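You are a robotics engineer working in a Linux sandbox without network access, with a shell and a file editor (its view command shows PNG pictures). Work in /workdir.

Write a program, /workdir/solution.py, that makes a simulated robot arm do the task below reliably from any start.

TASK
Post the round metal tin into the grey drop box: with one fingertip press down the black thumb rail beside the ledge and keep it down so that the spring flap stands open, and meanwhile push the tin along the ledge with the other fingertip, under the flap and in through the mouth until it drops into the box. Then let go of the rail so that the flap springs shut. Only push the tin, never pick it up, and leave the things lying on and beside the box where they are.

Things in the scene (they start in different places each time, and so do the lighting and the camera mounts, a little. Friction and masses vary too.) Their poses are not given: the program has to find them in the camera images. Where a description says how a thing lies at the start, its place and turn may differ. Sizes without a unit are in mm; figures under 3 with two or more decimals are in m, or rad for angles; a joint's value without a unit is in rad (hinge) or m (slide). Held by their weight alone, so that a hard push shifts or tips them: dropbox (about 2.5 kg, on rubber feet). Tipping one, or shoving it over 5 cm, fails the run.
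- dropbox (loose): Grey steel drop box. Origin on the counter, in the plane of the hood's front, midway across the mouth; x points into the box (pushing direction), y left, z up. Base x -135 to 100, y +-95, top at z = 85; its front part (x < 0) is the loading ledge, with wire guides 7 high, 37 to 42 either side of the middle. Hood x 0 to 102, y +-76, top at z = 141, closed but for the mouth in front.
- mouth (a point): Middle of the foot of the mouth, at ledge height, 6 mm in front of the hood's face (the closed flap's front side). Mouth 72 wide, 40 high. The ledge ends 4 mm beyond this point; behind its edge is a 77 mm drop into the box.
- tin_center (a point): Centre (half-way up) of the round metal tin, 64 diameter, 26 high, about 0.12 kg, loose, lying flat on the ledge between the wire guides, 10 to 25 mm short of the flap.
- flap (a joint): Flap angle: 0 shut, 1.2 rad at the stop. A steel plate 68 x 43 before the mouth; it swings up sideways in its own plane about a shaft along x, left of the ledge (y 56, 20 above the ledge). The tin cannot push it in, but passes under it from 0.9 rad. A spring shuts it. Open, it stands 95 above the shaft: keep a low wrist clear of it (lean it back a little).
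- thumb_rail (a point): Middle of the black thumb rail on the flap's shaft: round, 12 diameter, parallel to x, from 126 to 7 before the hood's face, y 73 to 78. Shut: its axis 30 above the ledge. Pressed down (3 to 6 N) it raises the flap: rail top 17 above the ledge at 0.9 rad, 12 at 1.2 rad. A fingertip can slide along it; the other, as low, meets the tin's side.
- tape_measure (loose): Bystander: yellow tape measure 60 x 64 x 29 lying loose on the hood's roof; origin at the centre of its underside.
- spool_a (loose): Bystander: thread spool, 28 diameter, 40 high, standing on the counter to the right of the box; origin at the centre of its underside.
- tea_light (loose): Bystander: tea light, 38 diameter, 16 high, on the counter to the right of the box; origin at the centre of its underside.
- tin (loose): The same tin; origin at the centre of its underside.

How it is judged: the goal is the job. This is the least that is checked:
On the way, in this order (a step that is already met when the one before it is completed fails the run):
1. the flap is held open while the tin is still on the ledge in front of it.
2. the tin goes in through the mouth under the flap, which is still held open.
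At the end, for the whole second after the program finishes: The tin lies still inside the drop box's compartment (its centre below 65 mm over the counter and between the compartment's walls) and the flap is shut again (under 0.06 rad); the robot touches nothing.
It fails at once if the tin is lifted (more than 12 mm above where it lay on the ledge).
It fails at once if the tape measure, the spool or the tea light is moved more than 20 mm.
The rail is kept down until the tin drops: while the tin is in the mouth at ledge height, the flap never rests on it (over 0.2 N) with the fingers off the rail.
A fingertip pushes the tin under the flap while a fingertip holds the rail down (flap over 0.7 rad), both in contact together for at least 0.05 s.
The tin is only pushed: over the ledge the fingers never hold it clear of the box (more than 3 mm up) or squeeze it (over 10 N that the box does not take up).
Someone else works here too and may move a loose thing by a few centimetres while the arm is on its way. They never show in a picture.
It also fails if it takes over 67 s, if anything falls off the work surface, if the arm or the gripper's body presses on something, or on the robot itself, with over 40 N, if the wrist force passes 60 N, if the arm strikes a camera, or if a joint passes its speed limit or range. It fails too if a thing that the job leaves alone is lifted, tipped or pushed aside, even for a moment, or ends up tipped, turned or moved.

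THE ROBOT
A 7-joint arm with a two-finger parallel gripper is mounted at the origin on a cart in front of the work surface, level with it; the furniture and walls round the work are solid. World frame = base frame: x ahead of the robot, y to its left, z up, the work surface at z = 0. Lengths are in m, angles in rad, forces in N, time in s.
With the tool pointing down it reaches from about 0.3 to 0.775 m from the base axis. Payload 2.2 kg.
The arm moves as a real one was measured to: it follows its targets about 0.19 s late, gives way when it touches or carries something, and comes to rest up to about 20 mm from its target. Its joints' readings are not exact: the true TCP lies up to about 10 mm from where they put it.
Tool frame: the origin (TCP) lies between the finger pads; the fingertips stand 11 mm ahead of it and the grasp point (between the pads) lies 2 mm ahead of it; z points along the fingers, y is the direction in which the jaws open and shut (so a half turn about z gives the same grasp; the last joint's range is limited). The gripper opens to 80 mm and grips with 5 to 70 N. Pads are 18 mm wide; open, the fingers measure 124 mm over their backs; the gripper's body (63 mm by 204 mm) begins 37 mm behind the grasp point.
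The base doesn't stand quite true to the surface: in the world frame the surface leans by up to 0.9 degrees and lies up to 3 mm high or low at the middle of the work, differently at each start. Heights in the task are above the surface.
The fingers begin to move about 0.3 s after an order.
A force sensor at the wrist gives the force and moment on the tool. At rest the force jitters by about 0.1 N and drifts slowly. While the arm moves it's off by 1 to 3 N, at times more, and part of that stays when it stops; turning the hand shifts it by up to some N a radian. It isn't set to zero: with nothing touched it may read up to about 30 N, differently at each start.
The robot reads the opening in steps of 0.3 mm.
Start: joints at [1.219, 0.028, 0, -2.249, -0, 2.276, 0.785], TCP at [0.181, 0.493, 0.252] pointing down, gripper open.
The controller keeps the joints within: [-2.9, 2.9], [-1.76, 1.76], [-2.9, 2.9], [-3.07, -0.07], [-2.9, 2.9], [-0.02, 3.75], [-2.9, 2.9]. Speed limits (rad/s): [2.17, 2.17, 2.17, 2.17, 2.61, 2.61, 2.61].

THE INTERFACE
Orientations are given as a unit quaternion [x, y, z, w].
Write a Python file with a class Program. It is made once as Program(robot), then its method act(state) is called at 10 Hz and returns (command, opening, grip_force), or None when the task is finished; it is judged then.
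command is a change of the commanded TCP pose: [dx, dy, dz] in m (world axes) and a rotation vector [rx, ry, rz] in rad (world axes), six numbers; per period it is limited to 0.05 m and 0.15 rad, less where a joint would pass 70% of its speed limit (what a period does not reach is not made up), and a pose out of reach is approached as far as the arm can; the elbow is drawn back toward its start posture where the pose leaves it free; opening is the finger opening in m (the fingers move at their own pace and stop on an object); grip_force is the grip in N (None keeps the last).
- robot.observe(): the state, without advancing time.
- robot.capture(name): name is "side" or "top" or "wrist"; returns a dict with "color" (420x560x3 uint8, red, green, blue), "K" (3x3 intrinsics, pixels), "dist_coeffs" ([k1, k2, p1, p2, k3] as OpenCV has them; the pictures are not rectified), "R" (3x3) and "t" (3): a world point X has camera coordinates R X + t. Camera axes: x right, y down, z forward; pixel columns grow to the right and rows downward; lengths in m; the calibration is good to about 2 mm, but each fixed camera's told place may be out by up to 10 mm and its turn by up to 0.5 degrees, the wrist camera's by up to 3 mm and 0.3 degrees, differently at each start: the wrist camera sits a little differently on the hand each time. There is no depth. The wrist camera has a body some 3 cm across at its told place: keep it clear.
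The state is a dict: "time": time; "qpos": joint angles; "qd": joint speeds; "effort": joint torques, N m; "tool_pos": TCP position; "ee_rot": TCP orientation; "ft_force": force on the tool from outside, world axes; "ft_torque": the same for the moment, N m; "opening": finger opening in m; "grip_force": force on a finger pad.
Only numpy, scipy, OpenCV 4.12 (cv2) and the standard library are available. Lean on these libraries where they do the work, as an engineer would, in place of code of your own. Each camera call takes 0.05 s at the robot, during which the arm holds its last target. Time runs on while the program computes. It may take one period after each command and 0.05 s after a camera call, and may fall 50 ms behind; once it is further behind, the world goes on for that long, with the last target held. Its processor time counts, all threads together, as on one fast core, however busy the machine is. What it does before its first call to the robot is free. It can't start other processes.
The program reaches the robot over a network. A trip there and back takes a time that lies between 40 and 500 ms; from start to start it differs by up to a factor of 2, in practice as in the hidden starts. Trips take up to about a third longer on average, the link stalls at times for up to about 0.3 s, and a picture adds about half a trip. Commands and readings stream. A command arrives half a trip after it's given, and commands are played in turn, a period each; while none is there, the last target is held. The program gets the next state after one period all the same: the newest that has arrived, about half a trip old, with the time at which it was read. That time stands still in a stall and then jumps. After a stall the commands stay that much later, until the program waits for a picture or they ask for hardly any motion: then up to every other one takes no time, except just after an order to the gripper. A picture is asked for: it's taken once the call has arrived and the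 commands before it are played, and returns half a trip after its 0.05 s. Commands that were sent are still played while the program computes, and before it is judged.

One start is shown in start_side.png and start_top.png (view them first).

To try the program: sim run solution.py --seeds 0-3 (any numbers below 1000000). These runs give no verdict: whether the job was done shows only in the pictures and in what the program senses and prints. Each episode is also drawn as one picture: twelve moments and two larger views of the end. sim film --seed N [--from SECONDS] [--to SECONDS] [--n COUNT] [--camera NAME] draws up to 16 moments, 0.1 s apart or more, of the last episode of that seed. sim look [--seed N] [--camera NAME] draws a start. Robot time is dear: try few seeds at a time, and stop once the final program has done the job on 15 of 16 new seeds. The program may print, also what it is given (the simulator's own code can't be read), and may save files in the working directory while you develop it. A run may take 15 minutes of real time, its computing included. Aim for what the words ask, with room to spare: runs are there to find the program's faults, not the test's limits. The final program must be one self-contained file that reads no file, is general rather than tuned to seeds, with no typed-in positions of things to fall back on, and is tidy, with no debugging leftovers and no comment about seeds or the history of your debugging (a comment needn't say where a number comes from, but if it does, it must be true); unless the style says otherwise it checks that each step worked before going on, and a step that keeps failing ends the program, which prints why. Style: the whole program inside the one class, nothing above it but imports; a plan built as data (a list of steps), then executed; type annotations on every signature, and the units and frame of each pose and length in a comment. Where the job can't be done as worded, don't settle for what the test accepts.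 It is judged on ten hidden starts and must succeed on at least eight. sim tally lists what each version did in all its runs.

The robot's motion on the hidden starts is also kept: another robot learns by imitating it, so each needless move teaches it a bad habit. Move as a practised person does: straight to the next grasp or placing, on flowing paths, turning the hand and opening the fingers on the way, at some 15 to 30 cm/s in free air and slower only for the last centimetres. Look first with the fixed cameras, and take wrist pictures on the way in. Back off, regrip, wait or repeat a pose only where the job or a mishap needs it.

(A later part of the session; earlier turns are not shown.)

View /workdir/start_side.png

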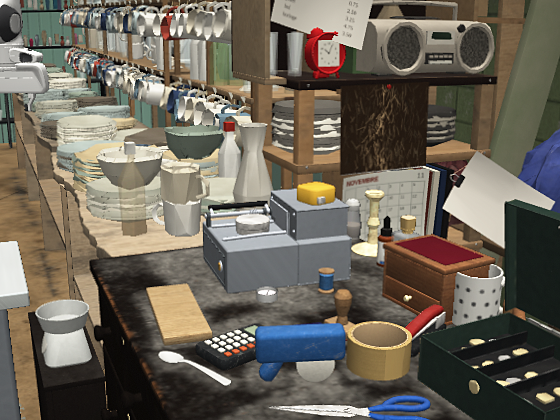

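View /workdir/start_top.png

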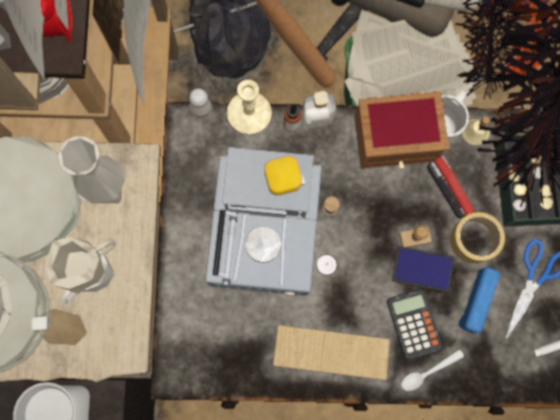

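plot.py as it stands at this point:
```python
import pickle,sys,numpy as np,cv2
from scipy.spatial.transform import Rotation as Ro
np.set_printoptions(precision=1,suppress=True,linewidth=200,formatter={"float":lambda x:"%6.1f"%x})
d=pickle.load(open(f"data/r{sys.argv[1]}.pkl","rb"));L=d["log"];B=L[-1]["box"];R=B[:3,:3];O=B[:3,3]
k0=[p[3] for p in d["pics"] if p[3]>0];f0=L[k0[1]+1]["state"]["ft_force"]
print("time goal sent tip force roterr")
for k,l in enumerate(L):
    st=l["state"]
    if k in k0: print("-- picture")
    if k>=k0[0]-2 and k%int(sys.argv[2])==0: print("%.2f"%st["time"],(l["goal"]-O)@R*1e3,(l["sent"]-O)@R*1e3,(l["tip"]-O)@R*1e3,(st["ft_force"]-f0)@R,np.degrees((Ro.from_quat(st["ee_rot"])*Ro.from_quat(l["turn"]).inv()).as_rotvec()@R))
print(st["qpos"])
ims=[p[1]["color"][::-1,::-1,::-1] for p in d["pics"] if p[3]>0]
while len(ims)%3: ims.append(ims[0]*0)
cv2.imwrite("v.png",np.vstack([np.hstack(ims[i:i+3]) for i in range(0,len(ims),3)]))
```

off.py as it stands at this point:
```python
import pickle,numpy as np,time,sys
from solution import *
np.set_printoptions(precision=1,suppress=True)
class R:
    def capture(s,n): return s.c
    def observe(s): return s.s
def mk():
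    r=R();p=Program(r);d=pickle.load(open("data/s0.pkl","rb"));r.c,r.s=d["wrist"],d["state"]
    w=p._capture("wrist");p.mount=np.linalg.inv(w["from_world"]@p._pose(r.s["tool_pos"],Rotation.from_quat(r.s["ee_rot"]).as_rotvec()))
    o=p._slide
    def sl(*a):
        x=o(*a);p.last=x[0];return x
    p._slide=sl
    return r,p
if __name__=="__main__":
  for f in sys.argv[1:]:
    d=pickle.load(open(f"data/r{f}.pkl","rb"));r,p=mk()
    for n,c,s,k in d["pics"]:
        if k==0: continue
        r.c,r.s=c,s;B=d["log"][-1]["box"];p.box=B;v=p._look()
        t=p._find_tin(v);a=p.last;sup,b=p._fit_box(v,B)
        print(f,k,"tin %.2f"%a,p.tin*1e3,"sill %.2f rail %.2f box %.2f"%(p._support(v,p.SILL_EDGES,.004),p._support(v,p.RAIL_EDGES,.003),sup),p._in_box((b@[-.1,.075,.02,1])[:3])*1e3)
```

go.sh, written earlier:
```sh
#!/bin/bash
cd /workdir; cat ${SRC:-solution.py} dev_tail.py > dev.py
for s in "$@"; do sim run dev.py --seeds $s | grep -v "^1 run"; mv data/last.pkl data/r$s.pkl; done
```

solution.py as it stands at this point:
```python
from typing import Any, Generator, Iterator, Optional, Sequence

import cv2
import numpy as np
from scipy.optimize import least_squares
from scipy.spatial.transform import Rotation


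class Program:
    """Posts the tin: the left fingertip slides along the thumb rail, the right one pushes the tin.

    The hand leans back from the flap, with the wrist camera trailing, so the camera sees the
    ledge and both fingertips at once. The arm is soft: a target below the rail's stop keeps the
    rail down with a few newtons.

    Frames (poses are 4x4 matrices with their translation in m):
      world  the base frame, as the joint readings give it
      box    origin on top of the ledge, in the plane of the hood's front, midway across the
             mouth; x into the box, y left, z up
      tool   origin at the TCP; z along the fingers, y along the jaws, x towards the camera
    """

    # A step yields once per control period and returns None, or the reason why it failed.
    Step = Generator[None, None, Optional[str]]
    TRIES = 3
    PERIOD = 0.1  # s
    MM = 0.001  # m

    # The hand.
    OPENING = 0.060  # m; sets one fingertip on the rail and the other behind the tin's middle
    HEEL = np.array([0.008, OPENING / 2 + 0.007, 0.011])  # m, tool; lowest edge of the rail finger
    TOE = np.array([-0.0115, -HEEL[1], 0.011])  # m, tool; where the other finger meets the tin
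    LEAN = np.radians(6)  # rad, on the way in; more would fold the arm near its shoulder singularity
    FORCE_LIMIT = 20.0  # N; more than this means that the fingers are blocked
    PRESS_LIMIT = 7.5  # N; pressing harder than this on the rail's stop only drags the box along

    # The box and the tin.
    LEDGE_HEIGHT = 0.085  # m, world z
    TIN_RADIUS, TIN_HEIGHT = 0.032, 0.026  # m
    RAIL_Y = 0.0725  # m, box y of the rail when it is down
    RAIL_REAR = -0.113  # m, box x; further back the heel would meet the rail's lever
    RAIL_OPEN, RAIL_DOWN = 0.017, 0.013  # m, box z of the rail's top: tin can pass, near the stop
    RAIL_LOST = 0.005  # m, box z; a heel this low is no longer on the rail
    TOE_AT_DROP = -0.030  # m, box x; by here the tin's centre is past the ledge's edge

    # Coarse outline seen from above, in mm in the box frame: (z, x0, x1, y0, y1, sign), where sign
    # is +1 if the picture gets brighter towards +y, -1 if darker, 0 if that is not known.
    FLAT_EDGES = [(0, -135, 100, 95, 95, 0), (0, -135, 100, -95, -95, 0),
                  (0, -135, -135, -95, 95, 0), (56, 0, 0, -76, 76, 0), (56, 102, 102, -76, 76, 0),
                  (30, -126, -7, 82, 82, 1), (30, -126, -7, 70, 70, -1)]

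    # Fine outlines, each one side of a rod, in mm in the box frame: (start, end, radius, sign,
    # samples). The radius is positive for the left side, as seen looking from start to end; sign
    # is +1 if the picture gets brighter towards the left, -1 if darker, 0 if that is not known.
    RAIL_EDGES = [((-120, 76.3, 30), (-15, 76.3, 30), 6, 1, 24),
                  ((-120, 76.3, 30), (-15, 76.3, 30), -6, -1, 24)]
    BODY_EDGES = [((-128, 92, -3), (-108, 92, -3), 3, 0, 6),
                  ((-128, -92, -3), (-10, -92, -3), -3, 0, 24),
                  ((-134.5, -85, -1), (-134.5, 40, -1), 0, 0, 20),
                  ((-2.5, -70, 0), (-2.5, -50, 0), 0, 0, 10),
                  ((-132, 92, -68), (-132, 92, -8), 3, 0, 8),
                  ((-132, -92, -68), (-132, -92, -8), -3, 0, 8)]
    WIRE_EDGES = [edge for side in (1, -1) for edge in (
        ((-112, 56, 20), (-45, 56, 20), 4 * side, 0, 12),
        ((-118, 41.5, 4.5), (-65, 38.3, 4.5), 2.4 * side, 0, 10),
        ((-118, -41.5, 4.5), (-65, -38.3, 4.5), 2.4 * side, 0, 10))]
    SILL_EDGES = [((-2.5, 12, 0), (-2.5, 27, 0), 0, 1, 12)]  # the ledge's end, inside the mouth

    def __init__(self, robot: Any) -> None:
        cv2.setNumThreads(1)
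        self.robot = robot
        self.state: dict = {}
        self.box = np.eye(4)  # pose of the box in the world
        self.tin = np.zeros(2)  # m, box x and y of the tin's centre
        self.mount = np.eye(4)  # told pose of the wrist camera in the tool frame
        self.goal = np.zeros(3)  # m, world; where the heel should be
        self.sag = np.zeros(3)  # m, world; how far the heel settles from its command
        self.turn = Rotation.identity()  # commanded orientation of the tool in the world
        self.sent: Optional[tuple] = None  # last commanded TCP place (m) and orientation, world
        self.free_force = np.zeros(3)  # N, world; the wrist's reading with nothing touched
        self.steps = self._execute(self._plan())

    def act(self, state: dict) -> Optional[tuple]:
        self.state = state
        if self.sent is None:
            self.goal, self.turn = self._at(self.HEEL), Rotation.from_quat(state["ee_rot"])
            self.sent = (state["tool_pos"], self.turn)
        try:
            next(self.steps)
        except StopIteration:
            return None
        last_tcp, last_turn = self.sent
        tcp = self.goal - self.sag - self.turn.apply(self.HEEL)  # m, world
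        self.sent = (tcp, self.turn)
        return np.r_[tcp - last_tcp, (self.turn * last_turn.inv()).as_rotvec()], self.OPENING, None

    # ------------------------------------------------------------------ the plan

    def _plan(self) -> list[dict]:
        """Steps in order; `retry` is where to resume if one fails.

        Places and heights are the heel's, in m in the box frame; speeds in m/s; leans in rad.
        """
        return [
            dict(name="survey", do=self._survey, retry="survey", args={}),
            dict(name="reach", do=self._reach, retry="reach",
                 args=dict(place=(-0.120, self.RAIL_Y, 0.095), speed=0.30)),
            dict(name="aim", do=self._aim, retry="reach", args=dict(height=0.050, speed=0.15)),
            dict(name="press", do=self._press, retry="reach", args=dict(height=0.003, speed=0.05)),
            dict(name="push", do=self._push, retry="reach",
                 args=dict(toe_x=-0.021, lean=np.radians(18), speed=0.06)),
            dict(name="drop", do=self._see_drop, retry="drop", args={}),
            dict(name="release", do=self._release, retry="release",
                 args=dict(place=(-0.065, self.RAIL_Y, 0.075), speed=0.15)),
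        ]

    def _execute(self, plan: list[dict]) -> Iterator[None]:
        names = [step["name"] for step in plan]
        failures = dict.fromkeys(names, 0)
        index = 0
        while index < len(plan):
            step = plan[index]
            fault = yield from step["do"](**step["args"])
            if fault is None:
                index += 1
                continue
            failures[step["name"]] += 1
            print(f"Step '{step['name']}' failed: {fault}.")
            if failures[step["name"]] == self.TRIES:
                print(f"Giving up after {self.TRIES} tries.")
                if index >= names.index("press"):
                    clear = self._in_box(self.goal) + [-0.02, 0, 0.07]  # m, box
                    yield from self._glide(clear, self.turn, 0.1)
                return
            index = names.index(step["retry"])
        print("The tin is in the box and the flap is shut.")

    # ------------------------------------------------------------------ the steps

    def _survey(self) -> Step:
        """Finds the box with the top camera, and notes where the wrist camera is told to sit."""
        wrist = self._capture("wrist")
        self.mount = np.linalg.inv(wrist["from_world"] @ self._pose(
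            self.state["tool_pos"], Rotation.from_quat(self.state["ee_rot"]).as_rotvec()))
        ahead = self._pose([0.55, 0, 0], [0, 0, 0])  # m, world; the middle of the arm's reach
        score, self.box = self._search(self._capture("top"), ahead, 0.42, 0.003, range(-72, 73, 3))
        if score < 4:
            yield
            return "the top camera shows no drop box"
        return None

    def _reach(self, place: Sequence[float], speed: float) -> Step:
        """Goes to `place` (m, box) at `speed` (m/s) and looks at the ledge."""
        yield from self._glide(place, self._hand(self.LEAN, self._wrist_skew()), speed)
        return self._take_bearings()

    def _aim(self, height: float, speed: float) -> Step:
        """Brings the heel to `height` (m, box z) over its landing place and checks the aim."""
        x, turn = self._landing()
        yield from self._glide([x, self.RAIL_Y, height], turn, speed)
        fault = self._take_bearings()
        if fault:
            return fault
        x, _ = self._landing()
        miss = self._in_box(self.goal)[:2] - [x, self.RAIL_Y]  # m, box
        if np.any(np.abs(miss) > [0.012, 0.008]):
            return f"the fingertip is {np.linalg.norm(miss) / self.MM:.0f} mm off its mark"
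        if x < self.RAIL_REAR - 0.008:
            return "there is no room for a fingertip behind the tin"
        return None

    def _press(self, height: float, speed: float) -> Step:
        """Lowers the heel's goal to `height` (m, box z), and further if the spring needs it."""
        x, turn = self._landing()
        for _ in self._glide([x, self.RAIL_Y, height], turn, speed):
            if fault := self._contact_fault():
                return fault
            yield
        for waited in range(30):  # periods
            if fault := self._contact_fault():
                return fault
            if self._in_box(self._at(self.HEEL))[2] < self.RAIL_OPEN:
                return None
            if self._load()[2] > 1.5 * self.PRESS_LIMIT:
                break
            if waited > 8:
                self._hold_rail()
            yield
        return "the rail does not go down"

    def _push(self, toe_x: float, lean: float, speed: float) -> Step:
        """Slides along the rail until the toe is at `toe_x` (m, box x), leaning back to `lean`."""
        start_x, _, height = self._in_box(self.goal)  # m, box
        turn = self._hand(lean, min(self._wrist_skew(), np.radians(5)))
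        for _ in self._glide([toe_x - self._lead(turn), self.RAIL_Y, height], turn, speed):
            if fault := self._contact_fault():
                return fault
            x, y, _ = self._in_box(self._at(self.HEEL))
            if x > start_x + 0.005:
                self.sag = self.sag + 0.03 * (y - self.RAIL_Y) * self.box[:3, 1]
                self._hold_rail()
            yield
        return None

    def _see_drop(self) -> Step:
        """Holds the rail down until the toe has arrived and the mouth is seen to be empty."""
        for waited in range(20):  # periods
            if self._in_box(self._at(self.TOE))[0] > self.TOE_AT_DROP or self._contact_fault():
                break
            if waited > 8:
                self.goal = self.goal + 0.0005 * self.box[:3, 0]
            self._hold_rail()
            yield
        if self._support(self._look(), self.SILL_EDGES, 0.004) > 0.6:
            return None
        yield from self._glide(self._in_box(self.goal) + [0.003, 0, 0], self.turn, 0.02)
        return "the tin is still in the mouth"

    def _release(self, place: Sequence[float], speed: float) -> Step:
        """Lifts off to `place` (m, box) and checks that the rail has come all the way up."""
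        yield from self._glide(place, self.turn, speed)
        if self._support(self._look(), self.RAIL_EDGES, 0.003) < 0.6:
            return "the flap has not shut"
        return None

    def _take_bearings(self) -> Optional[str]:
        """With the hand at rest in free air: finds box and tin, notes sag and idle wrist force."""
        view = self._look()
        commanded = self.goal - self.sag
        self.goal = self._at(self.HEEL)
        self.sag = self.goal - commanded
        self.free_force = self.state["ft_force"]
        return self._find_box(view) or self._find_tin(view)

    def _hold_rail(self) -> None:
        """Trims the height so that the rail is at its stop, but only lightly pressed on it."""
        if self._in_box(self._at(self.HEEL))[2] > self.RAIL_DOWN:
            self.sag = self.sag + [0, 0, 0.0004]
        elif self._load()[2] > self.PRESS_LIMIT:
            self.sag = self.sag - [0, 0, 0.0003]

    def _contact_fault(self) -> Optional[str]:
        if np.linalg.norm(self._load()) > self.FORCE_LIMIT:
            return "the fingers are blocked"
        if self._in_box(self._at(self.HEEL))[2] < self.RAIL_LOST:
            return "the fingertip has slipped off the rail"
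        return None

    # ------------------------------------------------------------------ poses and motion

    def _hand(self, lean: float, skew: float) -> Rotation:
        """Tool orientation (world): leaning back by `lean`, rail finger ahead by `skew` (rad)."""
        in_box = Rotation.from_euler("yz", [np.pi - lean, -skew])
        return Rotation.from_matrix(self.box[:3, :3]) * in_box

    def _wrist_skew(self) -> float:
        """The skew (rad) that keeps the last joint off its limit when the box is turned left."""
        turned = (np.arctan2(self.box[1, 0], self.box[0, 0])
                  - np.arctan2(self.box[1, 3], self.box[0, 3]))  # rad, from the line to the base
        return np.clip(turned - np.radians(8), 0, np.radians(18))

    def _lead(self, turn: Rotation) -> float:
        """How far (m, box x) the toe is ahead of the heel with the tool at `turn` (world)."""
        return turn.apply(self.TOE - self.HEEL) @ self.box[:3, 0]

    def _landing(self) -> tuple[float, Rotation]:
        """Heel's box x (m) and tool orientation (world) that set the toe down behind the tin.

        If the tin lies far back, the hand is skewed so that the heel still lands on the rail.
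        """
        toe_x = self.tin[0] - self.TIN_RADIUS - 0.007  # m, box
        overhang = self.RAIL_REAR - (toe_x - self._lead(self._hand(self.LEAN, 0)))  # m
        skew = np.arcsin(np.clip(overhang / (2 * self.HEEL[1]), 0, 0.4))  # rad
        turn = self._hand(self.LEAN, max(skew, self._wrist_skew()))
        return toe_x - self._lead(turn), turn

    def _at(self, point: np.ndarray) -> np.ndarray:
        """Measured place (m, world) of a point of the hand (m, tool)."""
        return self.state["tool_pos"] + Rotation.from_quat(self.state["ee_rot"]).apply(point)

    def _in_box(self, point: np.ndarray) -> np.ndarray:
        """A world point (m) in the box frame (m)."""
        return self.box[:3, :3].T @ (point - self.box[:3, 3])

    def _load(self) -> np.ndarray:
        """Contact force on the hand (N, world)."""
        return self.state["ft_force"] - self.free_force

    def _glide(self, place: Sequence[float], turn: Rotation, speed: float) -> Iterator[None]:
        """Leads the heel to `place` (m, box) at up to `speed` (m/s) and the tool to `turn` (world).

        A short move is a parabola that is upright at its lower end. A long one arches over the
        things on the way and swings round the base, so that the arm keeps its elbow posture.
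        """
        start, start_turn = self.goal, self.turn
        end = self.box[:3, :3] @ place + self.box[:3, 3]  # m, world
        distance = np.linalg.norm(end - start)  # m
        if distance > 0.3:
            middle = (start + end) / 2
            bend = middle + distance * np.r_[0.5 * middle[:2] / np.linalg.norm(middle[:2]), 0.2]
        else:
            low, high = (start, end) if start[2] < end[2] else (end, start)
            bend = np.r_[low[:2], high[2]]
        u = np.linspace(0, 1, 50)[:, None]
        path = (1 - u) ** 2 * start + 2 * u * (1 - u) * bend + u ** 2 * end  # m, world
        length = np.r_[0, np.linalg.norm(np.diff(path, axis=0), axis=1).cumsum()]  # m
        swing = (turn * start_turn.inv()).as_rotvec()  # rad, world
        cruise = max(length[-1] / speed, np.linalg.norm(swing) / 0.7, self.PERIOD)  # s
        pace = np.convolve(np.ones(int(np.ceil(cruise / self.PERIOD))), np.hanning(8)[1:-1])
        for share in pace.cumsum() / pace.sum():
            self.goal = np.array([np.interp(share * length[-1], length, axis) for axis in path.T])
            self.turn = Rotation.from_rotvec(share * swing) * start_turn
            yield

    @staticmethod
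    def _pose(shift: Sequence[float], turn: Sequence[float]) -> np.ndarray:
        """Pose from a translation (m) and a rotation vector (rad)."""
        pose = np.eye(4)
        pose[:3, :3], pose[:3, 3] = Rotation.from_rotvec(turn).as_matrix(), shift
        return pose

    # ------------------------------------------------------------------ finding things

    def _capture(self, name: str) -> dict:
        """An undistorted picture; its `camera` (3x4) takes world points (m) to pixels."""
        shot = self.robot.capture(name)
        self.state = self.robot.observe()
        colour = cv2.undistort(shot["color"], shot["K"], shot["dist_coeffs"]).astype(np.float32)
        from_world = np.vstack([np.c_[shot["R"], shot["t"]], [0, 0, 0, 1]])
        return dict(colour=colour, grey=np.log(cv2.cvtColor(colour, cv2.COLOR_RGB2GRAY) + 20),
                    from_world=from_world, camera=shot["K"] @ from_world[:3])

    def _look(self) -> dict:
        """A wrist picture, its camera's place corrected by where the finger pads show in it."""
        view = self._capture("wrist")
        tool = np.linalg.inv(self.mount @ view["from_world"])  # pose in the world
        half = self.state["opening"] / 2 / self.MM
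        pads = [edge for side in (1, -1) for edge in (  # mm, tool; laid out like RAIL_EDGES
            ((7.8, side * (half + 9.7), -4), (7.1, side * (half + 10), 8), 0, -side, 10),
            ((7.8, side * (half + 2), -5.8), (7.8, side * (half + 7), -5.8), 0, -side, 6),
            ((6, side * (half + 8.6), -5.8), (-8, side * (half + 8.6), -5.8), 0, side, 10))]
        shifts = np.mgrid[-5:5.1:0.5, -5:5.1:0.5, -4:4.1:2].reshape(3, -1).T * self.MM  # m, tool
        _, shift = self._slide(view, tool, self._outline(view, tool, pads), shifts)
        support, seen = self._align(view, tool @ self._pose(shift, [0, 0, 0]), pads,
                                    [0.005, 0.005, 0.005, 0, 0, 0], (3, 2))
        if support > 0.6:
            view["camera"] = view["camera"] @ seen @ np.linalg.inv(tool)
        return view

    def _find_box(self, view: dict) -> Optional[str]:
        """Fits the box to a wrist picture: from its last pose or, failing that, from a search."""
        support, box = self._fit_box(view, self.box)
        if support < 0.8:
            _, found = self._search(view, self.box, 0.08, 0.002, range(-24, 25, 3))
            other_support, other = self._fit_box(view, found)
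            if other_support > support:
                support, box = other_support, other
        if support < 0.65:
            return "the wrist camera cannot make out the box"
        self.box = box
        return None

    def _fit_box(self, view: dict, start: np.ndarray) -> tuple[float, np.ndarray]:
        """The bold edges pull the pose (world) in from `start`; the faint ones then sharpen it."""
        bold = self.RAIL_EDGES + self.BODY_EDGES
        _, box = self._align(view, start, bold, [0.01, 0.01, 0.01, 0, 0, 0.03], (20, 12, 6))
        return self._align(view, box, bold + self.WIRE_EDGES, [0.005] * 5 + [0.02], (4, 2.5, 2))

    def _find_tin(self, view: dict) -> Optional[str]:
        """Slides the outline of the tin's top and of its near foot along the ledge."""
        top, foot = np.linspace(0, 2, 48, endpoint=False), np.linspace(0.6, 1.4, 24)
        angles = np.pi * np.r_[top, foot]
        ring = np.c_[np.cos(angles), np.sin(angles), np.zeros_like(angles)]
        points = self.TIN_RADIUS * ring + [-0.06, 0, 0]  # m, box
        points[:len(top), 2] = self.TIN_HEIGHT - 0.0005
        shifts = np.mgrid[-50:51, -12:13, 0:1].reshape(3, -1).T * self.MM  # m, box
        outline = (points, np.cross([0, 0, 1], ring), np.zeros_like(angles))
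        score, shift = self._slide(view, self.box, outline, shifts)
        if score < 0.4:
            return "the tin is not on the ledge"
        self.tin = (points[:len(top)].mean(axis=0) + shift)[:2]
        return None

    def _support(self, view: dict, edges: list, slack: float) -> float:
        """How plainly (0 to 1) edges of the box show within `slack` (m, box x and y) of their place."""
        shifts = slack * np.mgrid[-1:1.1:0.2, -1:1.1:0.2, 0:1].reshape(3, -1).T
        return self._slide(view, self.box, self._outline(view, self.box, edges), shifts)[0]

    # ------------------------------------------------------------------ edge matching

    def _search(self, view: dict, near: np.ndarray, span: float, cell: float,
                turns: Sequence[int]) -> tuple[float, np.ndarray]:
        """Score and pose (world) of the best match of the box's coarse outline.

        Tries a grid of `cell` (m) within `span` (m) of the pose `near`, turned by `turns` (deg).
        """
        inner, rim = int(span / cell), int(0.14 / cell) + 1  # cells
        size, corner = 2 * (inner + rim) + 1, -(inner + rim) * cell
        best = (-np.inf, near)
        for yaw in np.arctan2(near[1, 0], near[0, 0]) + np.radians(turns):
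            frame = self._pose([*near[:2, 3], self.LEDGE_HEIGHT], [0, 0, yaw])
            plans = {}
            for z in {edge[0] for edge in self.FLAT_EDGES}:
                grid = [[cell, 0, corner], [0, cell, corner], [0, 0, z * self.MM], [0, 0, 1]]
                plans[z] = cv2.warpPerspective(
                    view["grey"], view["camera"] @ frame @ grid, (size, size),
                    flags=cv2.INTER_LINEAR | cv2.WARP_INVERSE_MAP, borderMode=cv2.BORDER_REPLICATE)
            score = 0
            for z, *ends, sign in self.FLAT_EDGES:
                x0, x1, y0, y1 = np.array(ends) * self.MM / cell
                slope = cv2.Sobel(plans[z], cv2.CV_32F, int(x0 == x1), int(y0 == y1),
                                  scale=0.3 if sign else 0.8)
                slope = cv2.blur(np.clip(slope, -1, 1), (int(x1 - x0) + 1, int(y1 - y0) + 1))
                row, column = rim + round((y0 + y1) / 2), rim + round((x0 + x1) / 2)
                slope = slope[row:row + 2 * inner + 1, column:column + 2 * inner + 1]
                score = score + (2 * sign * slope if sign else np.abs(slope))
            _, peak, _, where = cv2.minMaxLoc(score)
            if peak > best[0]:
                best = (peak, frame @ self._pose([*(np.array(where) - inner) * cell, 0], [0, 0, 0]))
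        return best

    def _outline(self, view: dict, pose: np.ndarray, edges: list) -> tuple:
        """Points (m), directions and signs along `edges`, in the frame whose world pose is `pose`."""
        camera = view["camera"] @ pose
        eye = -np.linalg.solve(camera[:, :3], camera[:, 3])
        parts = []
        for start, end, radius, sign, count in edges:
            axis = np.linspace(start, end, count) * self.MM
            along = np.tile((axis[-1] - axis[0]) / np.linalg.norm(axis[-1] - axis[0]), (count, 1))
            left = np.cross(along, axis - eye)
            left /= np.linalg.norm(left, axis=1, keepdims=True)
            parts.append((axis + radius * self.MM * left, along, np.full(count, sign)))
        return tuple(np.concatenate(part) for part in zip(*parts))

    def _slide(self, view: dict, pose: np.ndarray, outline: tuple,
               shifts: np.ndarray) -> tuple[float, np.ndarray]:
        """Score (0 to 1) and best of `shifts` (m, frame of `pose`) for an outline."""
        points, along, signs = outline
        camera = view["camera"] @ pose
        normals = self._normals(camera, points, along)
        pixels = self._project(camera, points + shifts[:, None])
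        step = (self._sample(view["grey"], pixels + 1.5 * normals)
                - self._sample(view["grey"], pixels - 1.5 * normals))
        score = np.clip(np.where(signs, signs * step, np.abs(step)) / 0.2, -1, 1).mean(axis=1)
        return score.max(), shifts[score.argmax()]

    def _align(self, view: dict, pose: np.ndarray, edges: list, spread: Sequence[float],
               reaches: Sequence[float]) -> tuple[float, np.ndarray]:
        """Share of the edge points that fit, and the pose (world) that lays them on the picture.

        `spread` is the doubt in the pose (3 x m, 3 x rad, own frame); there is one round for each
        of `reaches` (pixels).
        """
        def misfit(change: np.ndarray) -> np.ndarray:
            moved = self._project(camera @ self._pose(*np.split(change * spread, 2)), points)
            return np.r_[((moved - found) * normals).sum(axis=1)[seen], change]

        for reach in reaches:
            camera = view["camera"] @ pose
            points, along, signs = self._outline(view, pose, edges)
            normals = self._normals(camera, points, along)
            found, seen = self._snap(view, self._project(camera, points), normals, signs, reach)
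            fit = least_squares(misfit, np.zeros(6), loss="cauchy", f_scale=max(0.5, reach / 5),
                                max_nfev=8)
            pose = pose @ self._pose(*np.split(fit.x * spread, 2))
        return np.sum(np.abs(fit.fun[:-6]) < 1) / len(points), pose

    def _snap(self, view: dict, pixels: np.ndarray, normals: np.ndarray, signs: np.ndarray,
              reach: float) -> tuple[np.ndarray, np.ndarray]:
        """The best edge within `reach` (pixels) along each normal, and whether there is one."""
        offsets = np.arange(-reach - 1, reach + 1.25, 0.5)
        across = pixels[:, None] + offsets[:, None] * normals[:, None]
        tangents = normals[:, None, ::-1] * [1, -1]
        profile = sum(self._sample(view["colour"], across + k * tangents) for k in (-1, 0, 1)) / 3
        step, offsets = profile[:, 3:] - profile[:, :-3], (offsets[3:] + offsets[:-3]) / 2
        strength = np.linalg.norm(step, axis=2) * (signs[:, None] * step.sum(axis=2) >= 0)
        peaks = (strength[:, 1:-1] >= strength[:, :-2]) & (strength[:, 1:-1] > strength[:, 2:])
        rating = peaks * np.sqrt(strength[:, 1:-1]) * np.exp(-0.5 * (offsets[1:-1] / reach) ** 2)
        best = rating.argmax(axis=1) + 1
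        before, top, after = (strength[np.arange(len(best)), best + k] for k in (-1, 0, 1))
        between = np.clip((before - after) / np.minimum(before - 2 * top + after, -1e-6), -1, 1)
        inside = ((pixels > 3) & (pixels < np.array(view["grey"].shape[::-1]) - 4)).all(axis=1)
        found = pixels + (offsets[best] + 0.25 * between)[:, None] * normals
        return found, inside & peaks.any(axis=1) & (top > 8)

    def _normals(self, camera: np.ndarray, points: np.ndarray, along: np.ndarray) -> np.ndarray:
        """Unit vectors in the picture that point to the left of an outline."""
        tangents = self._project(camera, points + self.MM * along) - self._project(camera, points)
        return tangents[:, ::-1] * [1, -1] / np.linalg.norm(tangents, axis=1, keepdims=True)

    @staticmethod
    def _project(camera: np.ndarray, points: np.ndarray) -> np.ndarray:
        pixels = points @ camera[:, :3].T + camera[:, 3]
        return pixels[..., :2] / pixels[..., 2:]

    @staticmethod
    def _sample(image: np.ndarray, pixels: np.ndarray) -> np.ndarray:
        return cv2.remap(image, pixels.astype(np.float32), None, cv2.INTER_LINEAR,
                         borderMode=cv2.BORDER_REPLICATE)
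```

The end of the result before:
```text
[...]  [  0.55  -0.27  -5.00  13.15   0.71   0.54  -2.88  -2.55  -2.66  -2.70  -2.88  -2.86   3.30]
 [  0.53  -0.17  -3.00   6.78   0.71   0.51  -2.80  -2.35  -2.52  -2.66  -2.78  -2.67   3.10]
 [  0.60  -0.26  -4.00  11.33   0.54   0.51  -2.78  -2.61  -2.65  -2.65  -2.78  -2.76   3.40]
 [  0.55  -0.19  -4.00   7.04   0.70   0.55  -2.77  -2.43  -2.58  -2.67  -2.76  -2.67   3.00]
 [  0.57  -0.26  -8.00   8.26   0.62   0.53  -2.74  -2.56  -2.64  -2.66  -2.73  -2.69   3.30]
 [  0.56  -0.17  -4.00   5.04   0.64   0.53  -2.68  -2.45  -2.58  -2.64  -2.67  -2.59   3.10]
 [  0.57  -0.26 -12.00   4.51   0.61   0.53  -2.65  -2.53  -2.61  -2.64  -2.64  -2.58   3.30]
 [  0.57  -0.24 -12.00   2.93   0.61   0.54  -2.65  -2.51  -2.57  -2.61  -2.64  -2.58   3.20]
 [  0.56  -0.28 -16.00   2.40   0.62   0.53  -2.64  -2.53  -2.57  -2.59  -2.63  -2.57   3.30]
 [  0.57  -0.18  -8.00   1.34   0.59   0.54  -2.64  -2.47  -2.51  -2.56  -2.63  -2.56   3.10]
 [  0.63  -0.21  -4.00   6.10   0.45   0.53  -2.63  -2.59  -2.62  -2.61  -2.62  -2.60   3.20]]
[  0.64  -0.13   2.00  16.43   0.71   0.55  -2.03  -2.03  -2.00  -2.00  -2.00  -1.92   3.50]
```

```bash
cd /workdir; sed -i 's/min(self._wrist_skew(), np.radians(5))/min(self._wrist_skew(), np.radians(7))/; s/turned - np.radians(8), 0, np.radians(18)/turned - np.radians(11), 0, np.radians(15)/' solution.py; ./go.sh 138 && python3 plot.py 138 1 && ./go.sh 103 && python3 plot.py 103 1;  python3 off.py 138 103
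```

```text
seed 138: ran (16.1 s, 0.42 s of it while the program computed)
  peaks (forces smoothed over 0.04 s; joint_speed as a share of its limit): {'wrist_N': 9.33, 'joint_speed': 0.48}
  printed:
    Step 'drop' failed: the tin is still in the mouth.
    The tin is in the box and the flap is shut.
seed 138 drawn, picture: /workdir/pics/film_19_138.png
time goal sent tip force roterr
4.72 [-120.9   73.3   94.9] [-120.9   73.3   94.9] [ -90.3  201.0  143.6] [   0.7   -0.8    0.6] [   0.4    2.5  -16.6]
4.82 [-121.4   71.9   94.3] [-121.4   71.9   94.3] [ -95.0  176.2  135.3] [   0.2   -0.4   -0.1] [   0.4    2.4  -13.8]
-- picture
4.92 [-125.8   71.0   93.1] [-120.7   71.9   94.3] [-126.5   71.0   93.1] [   0.5    0.4   -0.6] [   0.3    2.2  -10.6]
5.62 [-123.0   71.0   92.9] [-118.0   71.9   94.2] [-125.8   72.8   93.1] [  -0.0    0.3    0.0] [   0.1    2.0   -0.6]
5.72 [-117.1   70.9   91.8] [-112.0   71.8   93.1] [-125.6   73.7   93.0] [   0.4    0.0   -0.1] [   0.3    2.0   -0.5]
5.74 [-108.7   70.9   87.7] [-103.6   71.8   89.0] [-125.5   73.8   93.0] [   0.2    0.0    0.0] [   0.5    2.0   -0.4]
5.91 [-101.4   71.0   78.9] [ -96.3   71.9   80.2] [-125.5   73.8   93.0] [   0.2   -0.2   -0.1] [   0.8    2.0   -0.4]
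6.02 [ -97.5   71.2   68.1] [ -92.4   72.1   69.4] [-125.5   73.8   93.0] [   0.2   -0.3    0.2] [   1.1    2.0   -0.3]
6.12 [ -96.0   71.5   58.8] [ -90.9   72.4   60.1] [-125.3   74.2   92.9] [  -0.1   -0.1    0.1] [   1.3    2.0   -0.2]
6.22 [ -95.7   71.6   52.8] [ -90.6   72.5   54.0] [-125.0   74.6   92.8] [  -0.4    0.2    0.2] [   1.6    1.9   -0.2]
6.31 [ -95.6   71.7   50.0] [ -90.5   72.6   51.2] [-124.1   75.3   92.9] [  -0.7    0.1    0.1] [   1.7    1.8   -0.1]
6.42 [ -95.6   71.7   49.3] [ -90.5   72.6   50.6] [-120.5   76.1   93.2] [  -0.5   -0.7    0.2] [   1.7    1.6    0.1]
-- picture
6.52 [ -99.1   75.2   47.2] [ -90.4   72.4   50.6] [ -99.3   75.4   47.2] [  -0.5   -0.2    0.8] [   1.6    1.4    0.3]
7.26 [ -98.5   74.6   46.7] [ -89.7   71.8   50.1] [ -98.5   74.8   47.9] [   0.0    0.0    0.0] [   0.5    1.6    1.0]
7.36 [ -97.6   73.8   44.8] [ -88.9   71.0   48.1] [ -98.1   74.6   48.3] [  -0.4    0.0   -0.3] [   0.5    1.5    1.0]
7.46 [ -96.9   73.1   41.4] [ -88.2   70.3   44.8] [ -98.0   74.6   48.4] [  -0.3    0.1   -0.2] [   0.5    1.5    1.0]
7.56 [ -96.4   72.7   37.1] [ -87.6   69.9   40.5] [ -98.0   74.7   48.4] [  -0.3    0.2   -0.3] [   0.5    1.5    1.0]
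7.65 [ -96.0   72.4   32.6] [ -87.3   69.7   36.0] [ -98.0   74.8   48.4] [  -0.1   -0.1   -0.5] [   0.5    1.5    1.0]
7.77 [ -95.8   72.3   28.1] [ -87.0   69.5   31.4] [ -97.8   75.1   48.4] [  -0.1    0.1   -0.6] [   0.6    1.5    0.9]
7.86 [ -95.6   72.2   23.5] [ -86.8   69.5   26.9] [ -97.5   75.3   48.4] [  -0.2    0.2   -0.8] [   0.8    1.4    0.9]
7.96 [ -95.5   72.2   18.9] [ -86.7   69.4   22.3] [ -97.3   75.1   48.3] [  -0.2   -0.3   -0.2] [   0.9    1.4    0.8]
8.06 [ -95.4   72.3   14.4] [ -86.6   69.5   17.7] [ -97.1   74.5   47.1] [  -0.1    0.1    0.2] [   1.0    1.4    0.8]
8.16 [ -95.3   72.3   10.1] [ -86.6   69.6   13.4] [ -96.9   73.9   44.2] [   0.1    0.1    0.2] [   1.0    1.3    0.8]
8.25 [ -95.3   72.4    6.6] [ -86.5   69.6    9.9] [ -96.7   73.5   40.3] [  -0.5    0.3    0.1] [   1.0    1.3    0.8]
8.36 [ -95.3   72.5    4.3] [ -86.5   69.7    7.6] [ -96.4   73.6   35.2] [  -2.7    3.7    5.6] [   1.0    1.4    0.8]
8.46 [ -95.3   72.5    3.2] [ -86.5   69.7    6.6] [ -96.3   75.9   32.4] [  -2.0    2.3    3.1] [   1.2    1.5    0.9]
8.56 [ -95.3   72.5    3.0] [ -86.5   69.7    6.4] [ -96.0   76.7   29.5] [  -1.8    3.9    3.2] [   1.2    1.4    1.0]
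8.66 [ -95.3   72.5    3.0] [ -86.5   69.7    6.4] [ -95.5   77.3   26.0] [  -0.9    1.5    3.5] [   1.2    1.3    1.0]
8.76 [ -95.3   72.5    3.0] [ -86.5   69.7    6.4] [ -95.1   77.1   21.8] [  -0.7    1.7    3.7] [   1.1    1.3    0.9]
8.86 [ -95.3   72.5    3.0] [ -86.5   69.7    6.4] [ -94.8   76.2   17.5] [  -0.5    1.2    1.4] [   1.0    1.2    0.9]
8.97 [ -95.0   72.5    3.0] [ -86.2   69.7    6.4] [ -94.5   74.7   13.9] [  -0.5    0.1    2.8] [   0.9    1.3    0.8]
9.05 [ -93.6   72.5    3.0] [ -84.9   69.7    6.4] [ -94.3   73.7   12.3] [  -0.4    0.3    2.7] [   0.9    1.5    0.8]
9.16 [ -90.7   72.5    3.0] [ -81.9   69.7    6.4] [ -94.1   72.9   11.6] [  -0.5   -0.4    1.4] [   1.0    2.1    0.7]
9.24 [ -86.1   72.5    3.0] [ -77.4   69.7    6.4] [ -93.8   72.8   11.7] [  -0.9   -0.3    3.3] [   1.1    2.9    0.6]
9.35 [ -80.6   72.5    3.0] [ -71.8   69.7    6.4] [ -93.6   72.8   11.7] [  -1.0    0.1    3.6] [   1.2    3.9    0.5]
9.46 [ -74.7   72.5    3.0] [ -65.9   69.7    6.4] [ -93.4   72.8   11.8] [  -0.8    0.3    3.5] [   1.3    5.0    0.4]
9.56 [ -68.8   72.5    3.0] [ -60.0   69.7    6.4] [ -93.3   72.8   11.8] [  -1.3    0.1    3.4] [   1.4    6.1    0.3]
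9.66 [ -62.9   72.5    3.0] [ -54.1   69.7    6.4] [ -93.0   72.8   11.8] [  -2.5    0.1    3.6] [   1.6    7.1    0.2]
9.76 [ -56.9   72.5    3.0] [ -48.2   69.7    6.4] [ -92.4   72.8   11.7] [  -4.0    0.1    3.3] [   1.7    8.0    0.1]
9.87 [ -51.0   72.5    3.0] [ -42.3   69.7    6.4] [ -90.0   72.8   11.6] [  -4.4    0.3    5.7] [   1.7    8.4    0.0]
9.96 [ -45.1   72.5    3.0] [ -36.4   69.7    6.4] [ -86.7   72.9   11.4] [  -6.4    0.4    3.9] [   1.7    8.7   -0.0]
10.06 [ -39.6   72.5    3.0] [ -30.8   69.7    6.4] [ -82.1   72.9   11.2] [  -1.5   -0.1    1.5] [   1.6    8.8   -0.1]
10.16 [ -35.0   72.5    3.0] [ -26.2   69.7    6.4] [ -76.5   72.9   11.1] [  -3.9   -0.2    2.6] [   1.5    8.6   -0.1]
10.25 [ -32.1   72.5    3.0] [ -23.3   69.7    6.4] [ -71.0   72.9   11.0] [  -4.2    0.7    3.6] [   1.3    8.2   -0.1]
10.35 [ -30.7   72.5    3.0] [ -21.9   69.6    6.4] [ -64.9   73.2   10.8] [  -3.7    0.4    2.8] [   1.1    7.4   -0.0]
10.46 [ -30.4   72.5    3.0] [ -21.6   69.6    6.4] [ -59.3   72.6   10.8] [  -2.9    0.4    1.7] [   1.0    6.4   -0.0]
10.56 [ -30.4   72.5    3.0] [ -21.6   69.6    6.4] [ -53.2   73.0   10.9] [  -3.1    0.3    2.7] [   0.8    5.3    0.0]
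10.66 [ -30.4   72.5    3.0] [ -21.6   69.6    6.4] [ -48.0   72.7   10.8] [  -6.0    0.0    4.3] [   0.6    4.4    0.0]
10.76 [ -30.4   72.5    3.0] [ -21.6   69.6    6.4] [ -42.6   72.9   10.8] [  -3.3    0.5    2.9] [   0.5    3.5    0.1]
-- picture
10.86 [ -30.3   72.5    3.0] [ -21.5   69.6    6.4] [ -35.5   73.1   10.7] [  -6.1    0.0    5.6] [   0.4    2.9    0.1]
11.55 [ -30.0   72.5    3.0] [ -21.2   69.6    6.4] [ -35.5   73.0   10.8] [  -6.5    0.8    4.9] [   0.5    2.3    0.1]
11.65 [ -29.3   72.5    3.0] [ -20.5   69.6    6.4] [ -35.5   73.1   10.8] [  -6.7    0.8    5.2] [   0.5    2.3    0.1]
11.75 [ -28.5   72.5    3.0] [ -19.7   69.6    6.4] [ -35.5   73.1   10.8] [  -6.4    0.9    5.2] [   0.5    2.3    0.1]
11.85 [ -27.8   72.5    3.0] [ -19.0   69.6    6.4] [ -35.5   73.1   10.8] [  -6.4    1.0    5.0] [   0.5    2.3    0.1]
11.95 [ -27.5   72.5    3.0] [ -18.7   69.6    6.4] [ -35.5   73.1   10.8] [  -6.5    0.7    5.1] [   0.5    2.3    0.1]
12.05 [ -27.4   72.5    3.0] [ -18.6   69.6    6.4] [ -35.5   73.1   10.8] [  -6.6    1.0    5.1] [   0.6    2.3    0.1]
-- picture
12.15 [ -27.4   72.5    3.7] [ -18.6   69.6    7.1] [ -35.4   73.1   10.8] [  -6.7    0.9    4.9] [   0.6    2.3    0.1]
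12.84 [ -27.4   72.4    6.7] [ -18.6   69.5   10.0] [ -35.4   73.1   10.8] [  -7.6    0.4    5.2] [   0.6    2.3    0.2]
12.94 [ -27.6   72.2   13.1] [ -18.8   69.4   16.5] [ -35.4   73.1   10.8] [  -7.7    0.7    4.9] [   0.6    2.3    0.2]
13.04 [ -28.2   72.0   23.1] [ -19.5   69.1   26.5] [ -35.4   73.1   10.8] [  -7.6    0.6    4.9] [   0.6    2.3    0.2]
13.04 [ -29.9   71.8   35.3] [ -21.1   68.9   38.6] [ -35.4   73.1   10.8] [  -7.6    0.6    4.9] [   0.6    2.3    0.2]
13.24 [ -33.0   71.6   47.8] [ -24.2   68.7   51.2] [ -35.4   73.1   10.8] [  -7.4    0.6    4.6] [   0.6    2.3    0.2]
13.34 [ -38.3   71.5   59.6] [ -29.5   68.7   63.0] [ -35.3   73.1   10.9] [  -7.6    0.7    4.6] [   0.6    2.3    0.2]
13.43 [ -46.2   71.7   68.8] [ -37.5   68.8   72.2] [ -35.3   73.1   10.9] [  -7.7    0.8    4.3] [   0.5    2.3    0.3]
13.54 [ -55.0   72.0   73.5] [ -46.3   69.2   76.9] [ -35.3   73.0   10.9] [  -8.3    1.1    3.6] [   0.5    2.3    0.3]
13.64 [ -61.4   72.3   74.8] [ -52.6   69.5   78.2] [ -35.0   73.0   11.2] [  -9.1    1.6    2.6] [   0.5    2.3    0.4]
13.75 [ -64.3   72.5   75.0] [ -55.5   69.6   78.3] [ -32.9   73.3   13.6] [  -4.0    1.8    0.2] [   0.4    2.0    0.5]
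13.85 [ -65.0   72.5   75.0] [ -56.2   69.6   78.4] [ -26.8   72.6   22.4] [  -0.9   -0.5    0.3] [   0.2    1.0    0.5]
-- picture
13.94 [ -65.0   72.5   75.0] [ -56.2   69.6   78.4] [ -49.1   68.0   71.3] [  -1.0   -0.9   -0.2] [  -0.1    0.2    0.4]
[  -0.4    0.5    0.0   -2.0    0.1    2.8   -2.6]
seed 103: ran (16.54 s, 0.98 s of it while the program computed)
  peaks (forces smoothed over 0.04 s; joint_speed as a share of its limit): {'wrist_N': 6.59, 'joint_speed': 0.51}
  printed:
    The tin is in the box and the flap is shut.
seed 103 drawn, picture: /workdir/pics/film_20_103.png
time goal sent tip force roterr
4.99 [-123.6   96.1   95.7] [-123.6   96.1   95.7] [-104.3  264.4  144.5] [   0.3   -0.2   -0.4] [  -0.2    2.6  -27.5]
5.09 [-123.9   94.8   95.2] [-123.9   94.8   95.2] [-103.9  237.2  137.3] [   0.8   -0.7    0.3] [  -0.4    2.5  -23.6]
-- picture
5.19 [-125.9   93.1   96.0] [-123.4   94.3   95.2] [-126.4   93.6   96.0] [   0.5    0.1    0.2] [  -0.7    2.2  -19.4]
6.33 [-123.9   91.1   95.8] [-121.4   92.3   95.0] [-126.3   95.3   96.0] [  -0.1   -0.2   -0.4] [  -0.5    1.9   -0.5]
6.42 [-119.6   86.7   94.5] [-117.0   87.9   93.7] [-126.3   95.3   96.0] [  -0.2   -0.0   -0.4] [  -0.5    1.9   -0.5]
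6.53 [-113.6   80.7   89.9] [-111.1   81.9   89.1] [-126.3   95.3   96.0] [  -0.5   -0.2   -0.4] [  -0.4    2.1   -0.6]
6.60 [-108.7   75.6   80.5] [-106.2   76.8   79.7] [-126.3   95.3   96.0] [  -0.4   -0.4   -0.4] [  -0.3    2.2   -0.7]
6.72 [-106.2   72.9   69.2] [-103.7   74.1   68.4] [-126.3   95.3   96.0] [  -0.4   -0.2   -0.3] [  -0.2    2.4   -0.7]
6.81 [-105.4   72.0   59.6] [-102.9   73.2   58.8] [-126.3   95.3   96.0] [  -0.7   -0.0   -0.3] [  -0.1    2.5   -0.8]
6.92 [-105.3   71.8   53.4] [-102.7   73.0   52.5] [-126.3   95.3   96.0] [  -0.1    0.0   -0.4] [  -0.1    2.6   -0.8]
7.02 [-105.3   71.8   50.5] [-102.8   73.0   49.7] [-126.2   95.0   96.0] [   0.0    0.1   -0.1] [  -0.0    2.6   -0.8]
7.12 [-105.3   71.8   49.8] [-102.8   73.0   49.0] [-125.7   93.3   95.7] [  -0.6    0.8    0.3] [   0.1    2.4   -0.8]
-- picture
7.21 [-110.1   74.4   46.8] [-102.6   72.8   49.0] [-110.3   74.6   46.8] [   0.0    0.4   -0.3] [   0.2    2.2   -0.8]
8.22 [-109.3   74.1   46.3] [-101.8   72.5   48.4] [-109.6   74.2   47.3] [   0.0    0.0    0.0] [  -0.3    1.7   -0.5]
8.32 [-108.3   73.6   44.3] [-100.8   72.0   46.5] [-109.6   74.3   47.3] [  -0.2   -0.0   -0.3] [  -0.3    1.8   -0.5]
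8.42 [-107.5   73.2   41.0] [-100.0   71.6   43.1] [-109.6   74.3   47.3] [  -0.2   -0.1   -0.2] [  -0.3    1.8   -0.5]
8.50 [-107.0   72.9   36.8] [ -99.5   71.3   38.9] [-109.6   74.3   47.3] [  -0.2   -0.3   -0.1] [  -0.3    1.8   -0.5]
8.62 [-106.7   72.7   32.3] [ -99.2   71.1   34.4] [-109.6   74.3   47.3] [  -0.2   -0.1   -0.3] [  -0.3    1.9   -0.5]
8.72 [-106.4   72.6   27.8] [ -98.9   71.0   29.9] [-109.6   74.3   47.3] [  -0.6   -0.3   -0.2] [  -0.3    1.9   -0.6]
8.80 [-106.3   72.5   23.3] [ -98.8   70.9   25.4] [-109.6   74.5   47.3] [  -0.1    0.1   -0.5] [  -0.3    1.9   -0.6]
8.92 [-106.3   72.5   18.8] [ -98.8   70.9   20.9] [-109.4   74.7   47.3] [  -0.6    0.0   -0.3] [  -0.2    2.0   -0.6]
9.01 [-106.3   72.5   14.3] [ -98.8   70.9   16.4] [-109.1   74.8   47.3] [  -0.0   -0.2    0.1] [  -0.1    2.0   -0.6]
9.12 [-106.3   72.5   10.0] [ -98.8   70.9   12.2] [-108.8   74.5   46.9] [  -0.4   -0.1   -0.4] [  -0.0    2.0   -0.7]
9.21 [-106.3   72.5    6.5] [ -98.8   70.9    8.7] [-108.4   74.1   45.2] [   0.2    0.1    0.1] [  -0.0    1.9   -0.7]
9.31 [-106.4   72.5    4.3] [ -98.9   70.9    6.4] [-108.1   73.6   41.8] [  -0.1    0.4   -0.0] [  -0.1    1.9   -0.7]
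9.41 [-106.4   72.5    3.2] [ -98.9   70.9    5.4] [-107.9   73.3   37.2] [  -0.6    0.6   -0.6] [  -0.1    1.9   -0.6]
9.52 [-106.4   72.5    3.0] [ -98.9   70.9    5.2] [-107.7   75.2   33.3] [  -1.4    0.8    1.9] [  -0.1    1.9   -0.5]
9.61 [-106.4   72.5    3.0] [ -98.9   70.9    5.2] [-107.4   76.0   30.5] [  -2.2    3.5    3.2] [  -0.1    1.8   -0.4]
9.71 [-106.4   72.5    3.0] [ -98.9   70.9    5.2] [-106.9   76.7   27.2] [  -1.0    2.9    3.2] [  -0.0    1.7   -0.4]
9.82 [-106.4   72.5    3.0] [ -98.9   70.9    5.2] [-106.6   76.8   23.0] [  -1.4    1.2    3.9] [  -0.0    1.6   -0.3]
9.91 [-106.4   72.5    3.0] [ -98.9   70.9    5.2] [-106.3   76.3   19.1] [  -0.4    1.1    1.5] [  -0.0    1.5   -0.4]
10.02 [-106.1   72.5    3.2] [ -98.7   70.9    5.3] [-106.1   75.0   14.9] [  -0.3    0.6    2.1] [  -0.1    1.5   -0.4]
10.12 [-104.9   72.5    3.4] [ -97.4   70.9    5.5] [-105.9   73.8   12.2] [  -1.3    0.6    3.4] [  -0.1    1.8   -0.5]
10.22 [-102.1   72.5    3.5] [ -94.6   70.9    5.7] [-105.9   73.3   11.0] [  -1.9    0.2    4.0] [  -0.0    2.3   -0.5]
10.32 [ -97.8   72.5    3.6] [ -90.3   70.9    5.8] [-105.9   73.3   10.8] [  -1.7    0.2    4.2] [   0.1    3.1   -0.6]
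10.42 [ -92.5   72.5    3.7] [ -85.0   70.9    5.8] [-105.8   73.3   10.8] [  -2.0    0.2    3.9] [   0.2    4.0   -0.6]
10.52 [ -87.0   72.5    3.7] [ -79.5   70.9    5.8] [-105.8   73.3   10.7] [  -2.1    0.1    3.9] [   0.2    5.0   -0.6]
10.62 [ -81.4   72.5    3.7] [ -73.9   70.9    5.8] [-105.8   73.3   10.7] [  -2.1    0.3    4.0] [   0.3    6.0   -0.7]
10.72 [ -75.8   72.5    3.6] [ -68.3   70.9    5.8] [-105.8   73.3   10.7] [  -2.2    0.3    3.9] [   0.4    7.0   -0.7]
10.80 [ -70.2   72.5    3.5] [ -62.7   70.9    5.7] [-105.7   73.3   10.7] [  -2.9    0.1    3.9] [   0.5    8.0   -0.7]
10.90 [ -64.6   72.5    3.5] [ -57.1   70.9    5.6] [-105.4   73.4   10.8] [  -3.7   -0.1    3.7] [   0.5    8.9   -0.7]
11.02 [ -59.1   72.5    3.4] [ -51.6   70.9    5.5] [-103.6   73.3   11.2] [  -3.4   -0.2    3.7] [   0.6    9.4   -0.7]
11.11 [ -53.5   72.5    3.3] [ -46.0   70.9    5.4] [-100.6   73.1   11.8] [  -4.3    0.1    3.8] [   0.5    9.7   -0.7]
11.21 [ -48.2   72.5    3.2] [ -40.7   70.9    5.3] [ -96.1   73.4   12.1] [  -2.0    0.5    2.8] [   0.4    9.7   -0.7]
11.32 [ -43.9   72.5    3.1] [ -36.4   70.8    5.2] [ -90.5   73.4   12.0] [  -4.0    0.6    3.4] [   0.4    9.4   -0.6]
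11.42 [ -41.1   72.5    3.0] [ -33.6   70.8    5.2] [ -85.0   73.3   11.8] [  -3.1    0.8    2.9] [   0.3    8.9   -0.6]
11.52 [ -39.8   72.5    3.0] [ -32.3   70.8    5.2] [ -79.5   73.3   11.4] [  -3.3   -0.7    2.5] [   0.2    8.2   -0.6]
11.59 [ -39.5   72.5    3.0] [ -32.1   70.8    5.2] [ -75.6   73.2   11.1] [  -3.4   -0.1    2.3] [   0.2    7.6   -0.5]
11.72 [ -39.5   72.5    3.0] [ -32.1   70.8    5.2] [ -69.7   72.4   10.9] [  -4.4   -0.2    3.4] [   0.1    6.5   -0.4]
11.81 [ -39.5   72.5    3.0] [ -32.1   70.8    5.2] [ -64.7   72.8   10.8] [  -4.6   -1.7    4.9] [   0.0    5.5   -0.4]
11.92 [ -39.5   72.5    3.0] [ -32.1   70.8    5.2] [ -59.1   72.6   10.6] [  -4.6   -0.0    3.5] [  -0.0    4.5   -0.3]
12.02 [ -39.5   72.5    3.0] [ -32.1   70.8    5.2] [ -54.2   72.4   10.5] [  -4.1   -0.2    3.8] [  -0.0    3.7   -0.3]
12.11 [ -39.5   72.5    3.0] [ -32.1   70.8    5.2] [ -50.2   72.3   10.3] [  -4.5   -0.1    3.9] [  -0.1    3.0   -0.3]
-- picture
12.22 [ -39.5   72.5    3.7] [ -32.0   70.8    5.9] [ -43.7   71.9   10.0] [  -4.3    0.4    4.8] [  -0.0    2.4   -0.3]
13.15 [ -39.5   72.5    6.9] [ -32.0   70.7    9.1] [ -43.7   71.9   10.0] [  -4.3    0.0    4.1] [   0.2    2.0   -0.4]
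13.25 [ -39.5   72.4   13.8] [ -32.0   70.7   16.0] [ -43.7   71.9   10.0] [  -4.0   -0.2    4.0] [   0.2    2.0   -0.4]
13.35 [ -39.8   72.3   24.5] [ -32.3   70.6   26.7] [ -43.7   71.9   10.0] [  -4.4   -0.2    4.1] [   0.2    2.0   -0.4]
13.44 [ -41.0   72.3   37.6] [ -33.5   70.5   39.7] [ -43.7   71.9   10.0] [  -4.1   -0.1    4.2] [   0.2    2.0   -0.4]
13.55 [ -43.5   72.2   51.2] [ -36.0   70.5   53.4] [ -43.7   71.9   10.0] [  -4.2   -0.0    4.0] [   0.2    2.0   -0.4]
13.65 [ -48.1   72.2   63.4] [ -40.6   70.5   65.6] [ -43.7   71.9   10.0] [  -4.2   -0.3    3.9] [   0.2    2.0   -0.4]
13.73 [ -54.9   72.3   71.6] [ -47.4   70.6   73.8] [ -43.7   71.9   10.0] [  -4.2   -0.0    4.0] [   0.2    2.0   -0.4]
13.85 [ -61.1   72.4   74.5] [ -53.6   70.7   76.7] [ -43.2   71.9   10.4] [  -3.5    0.1    3.4] [   0.2    2.0   -0.4]
13.93 [ -64.3   72.5   75.0] [ -56.8   70.7   77.1] [ -42.0   72.4   11.2] [  -3.0    0.5    1.8] [   0.2    1.8   -0.4]
14.04 [ -65.0   72.5   75.0] [ -57.5   70.8   77.2] [ -38.6   73.2   14.1] [  -2.3    1.2    1.3] [   0.2    1.4   -0.3]
-- picture
14.15 [ -65.0   72.5   75.0] [ -57.5   70.8   77.2] [ -51.2   72.3   70.4] [  -1.8   -0.3    0.2] [   0.2    0.8   -0.3]
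[  -0.2    0.4    0.0   -2.3    0.1    3.0   -2.6]
138 35 tin 0.74 [-49.   0.] sill 0.50 rail 1.00 box 0.93 [-100.4   74.3   19.1]
138 45 tin 0.62 [-48.   0.] sill 0.32 rail 0.91 box 0.89 [-100.   75.   20.]
138 82 tin 0.29 [-48.   0.] sill 0.32 rail 0.31 box 0.47 [-99.4  75.8  20.3]
138 89 tin 0.28 [-48.   0.] sill 0.72 rail 0.32 box 0.49 [-100.8   75.9   20.2]
138 101 tin 0.28 [-48.   0.] sill 1.00 rail 1.00 box 0.80 [-100.    74.6   20. ]
103 31 tin 0.70 [-48.  -3.] sill 0.71 rail 1.00 box 0.91 [-99.1  74.2  19.8]
103 41 tin 0.62 [-48.  -2.] sill 0.35 rail 0.90 box 0.83 [-100.   75.   20.]
103 82 tin 0.34 [-48.  -2.] sill 1.00 rail 0.09 box 0.43 [-100.1   75.3   20.2]
103 93 tin 0.24 [-48.  -2.] sill 1.00 rail 1.00 box 0.70 [-101.1   74.2   19.7]
```

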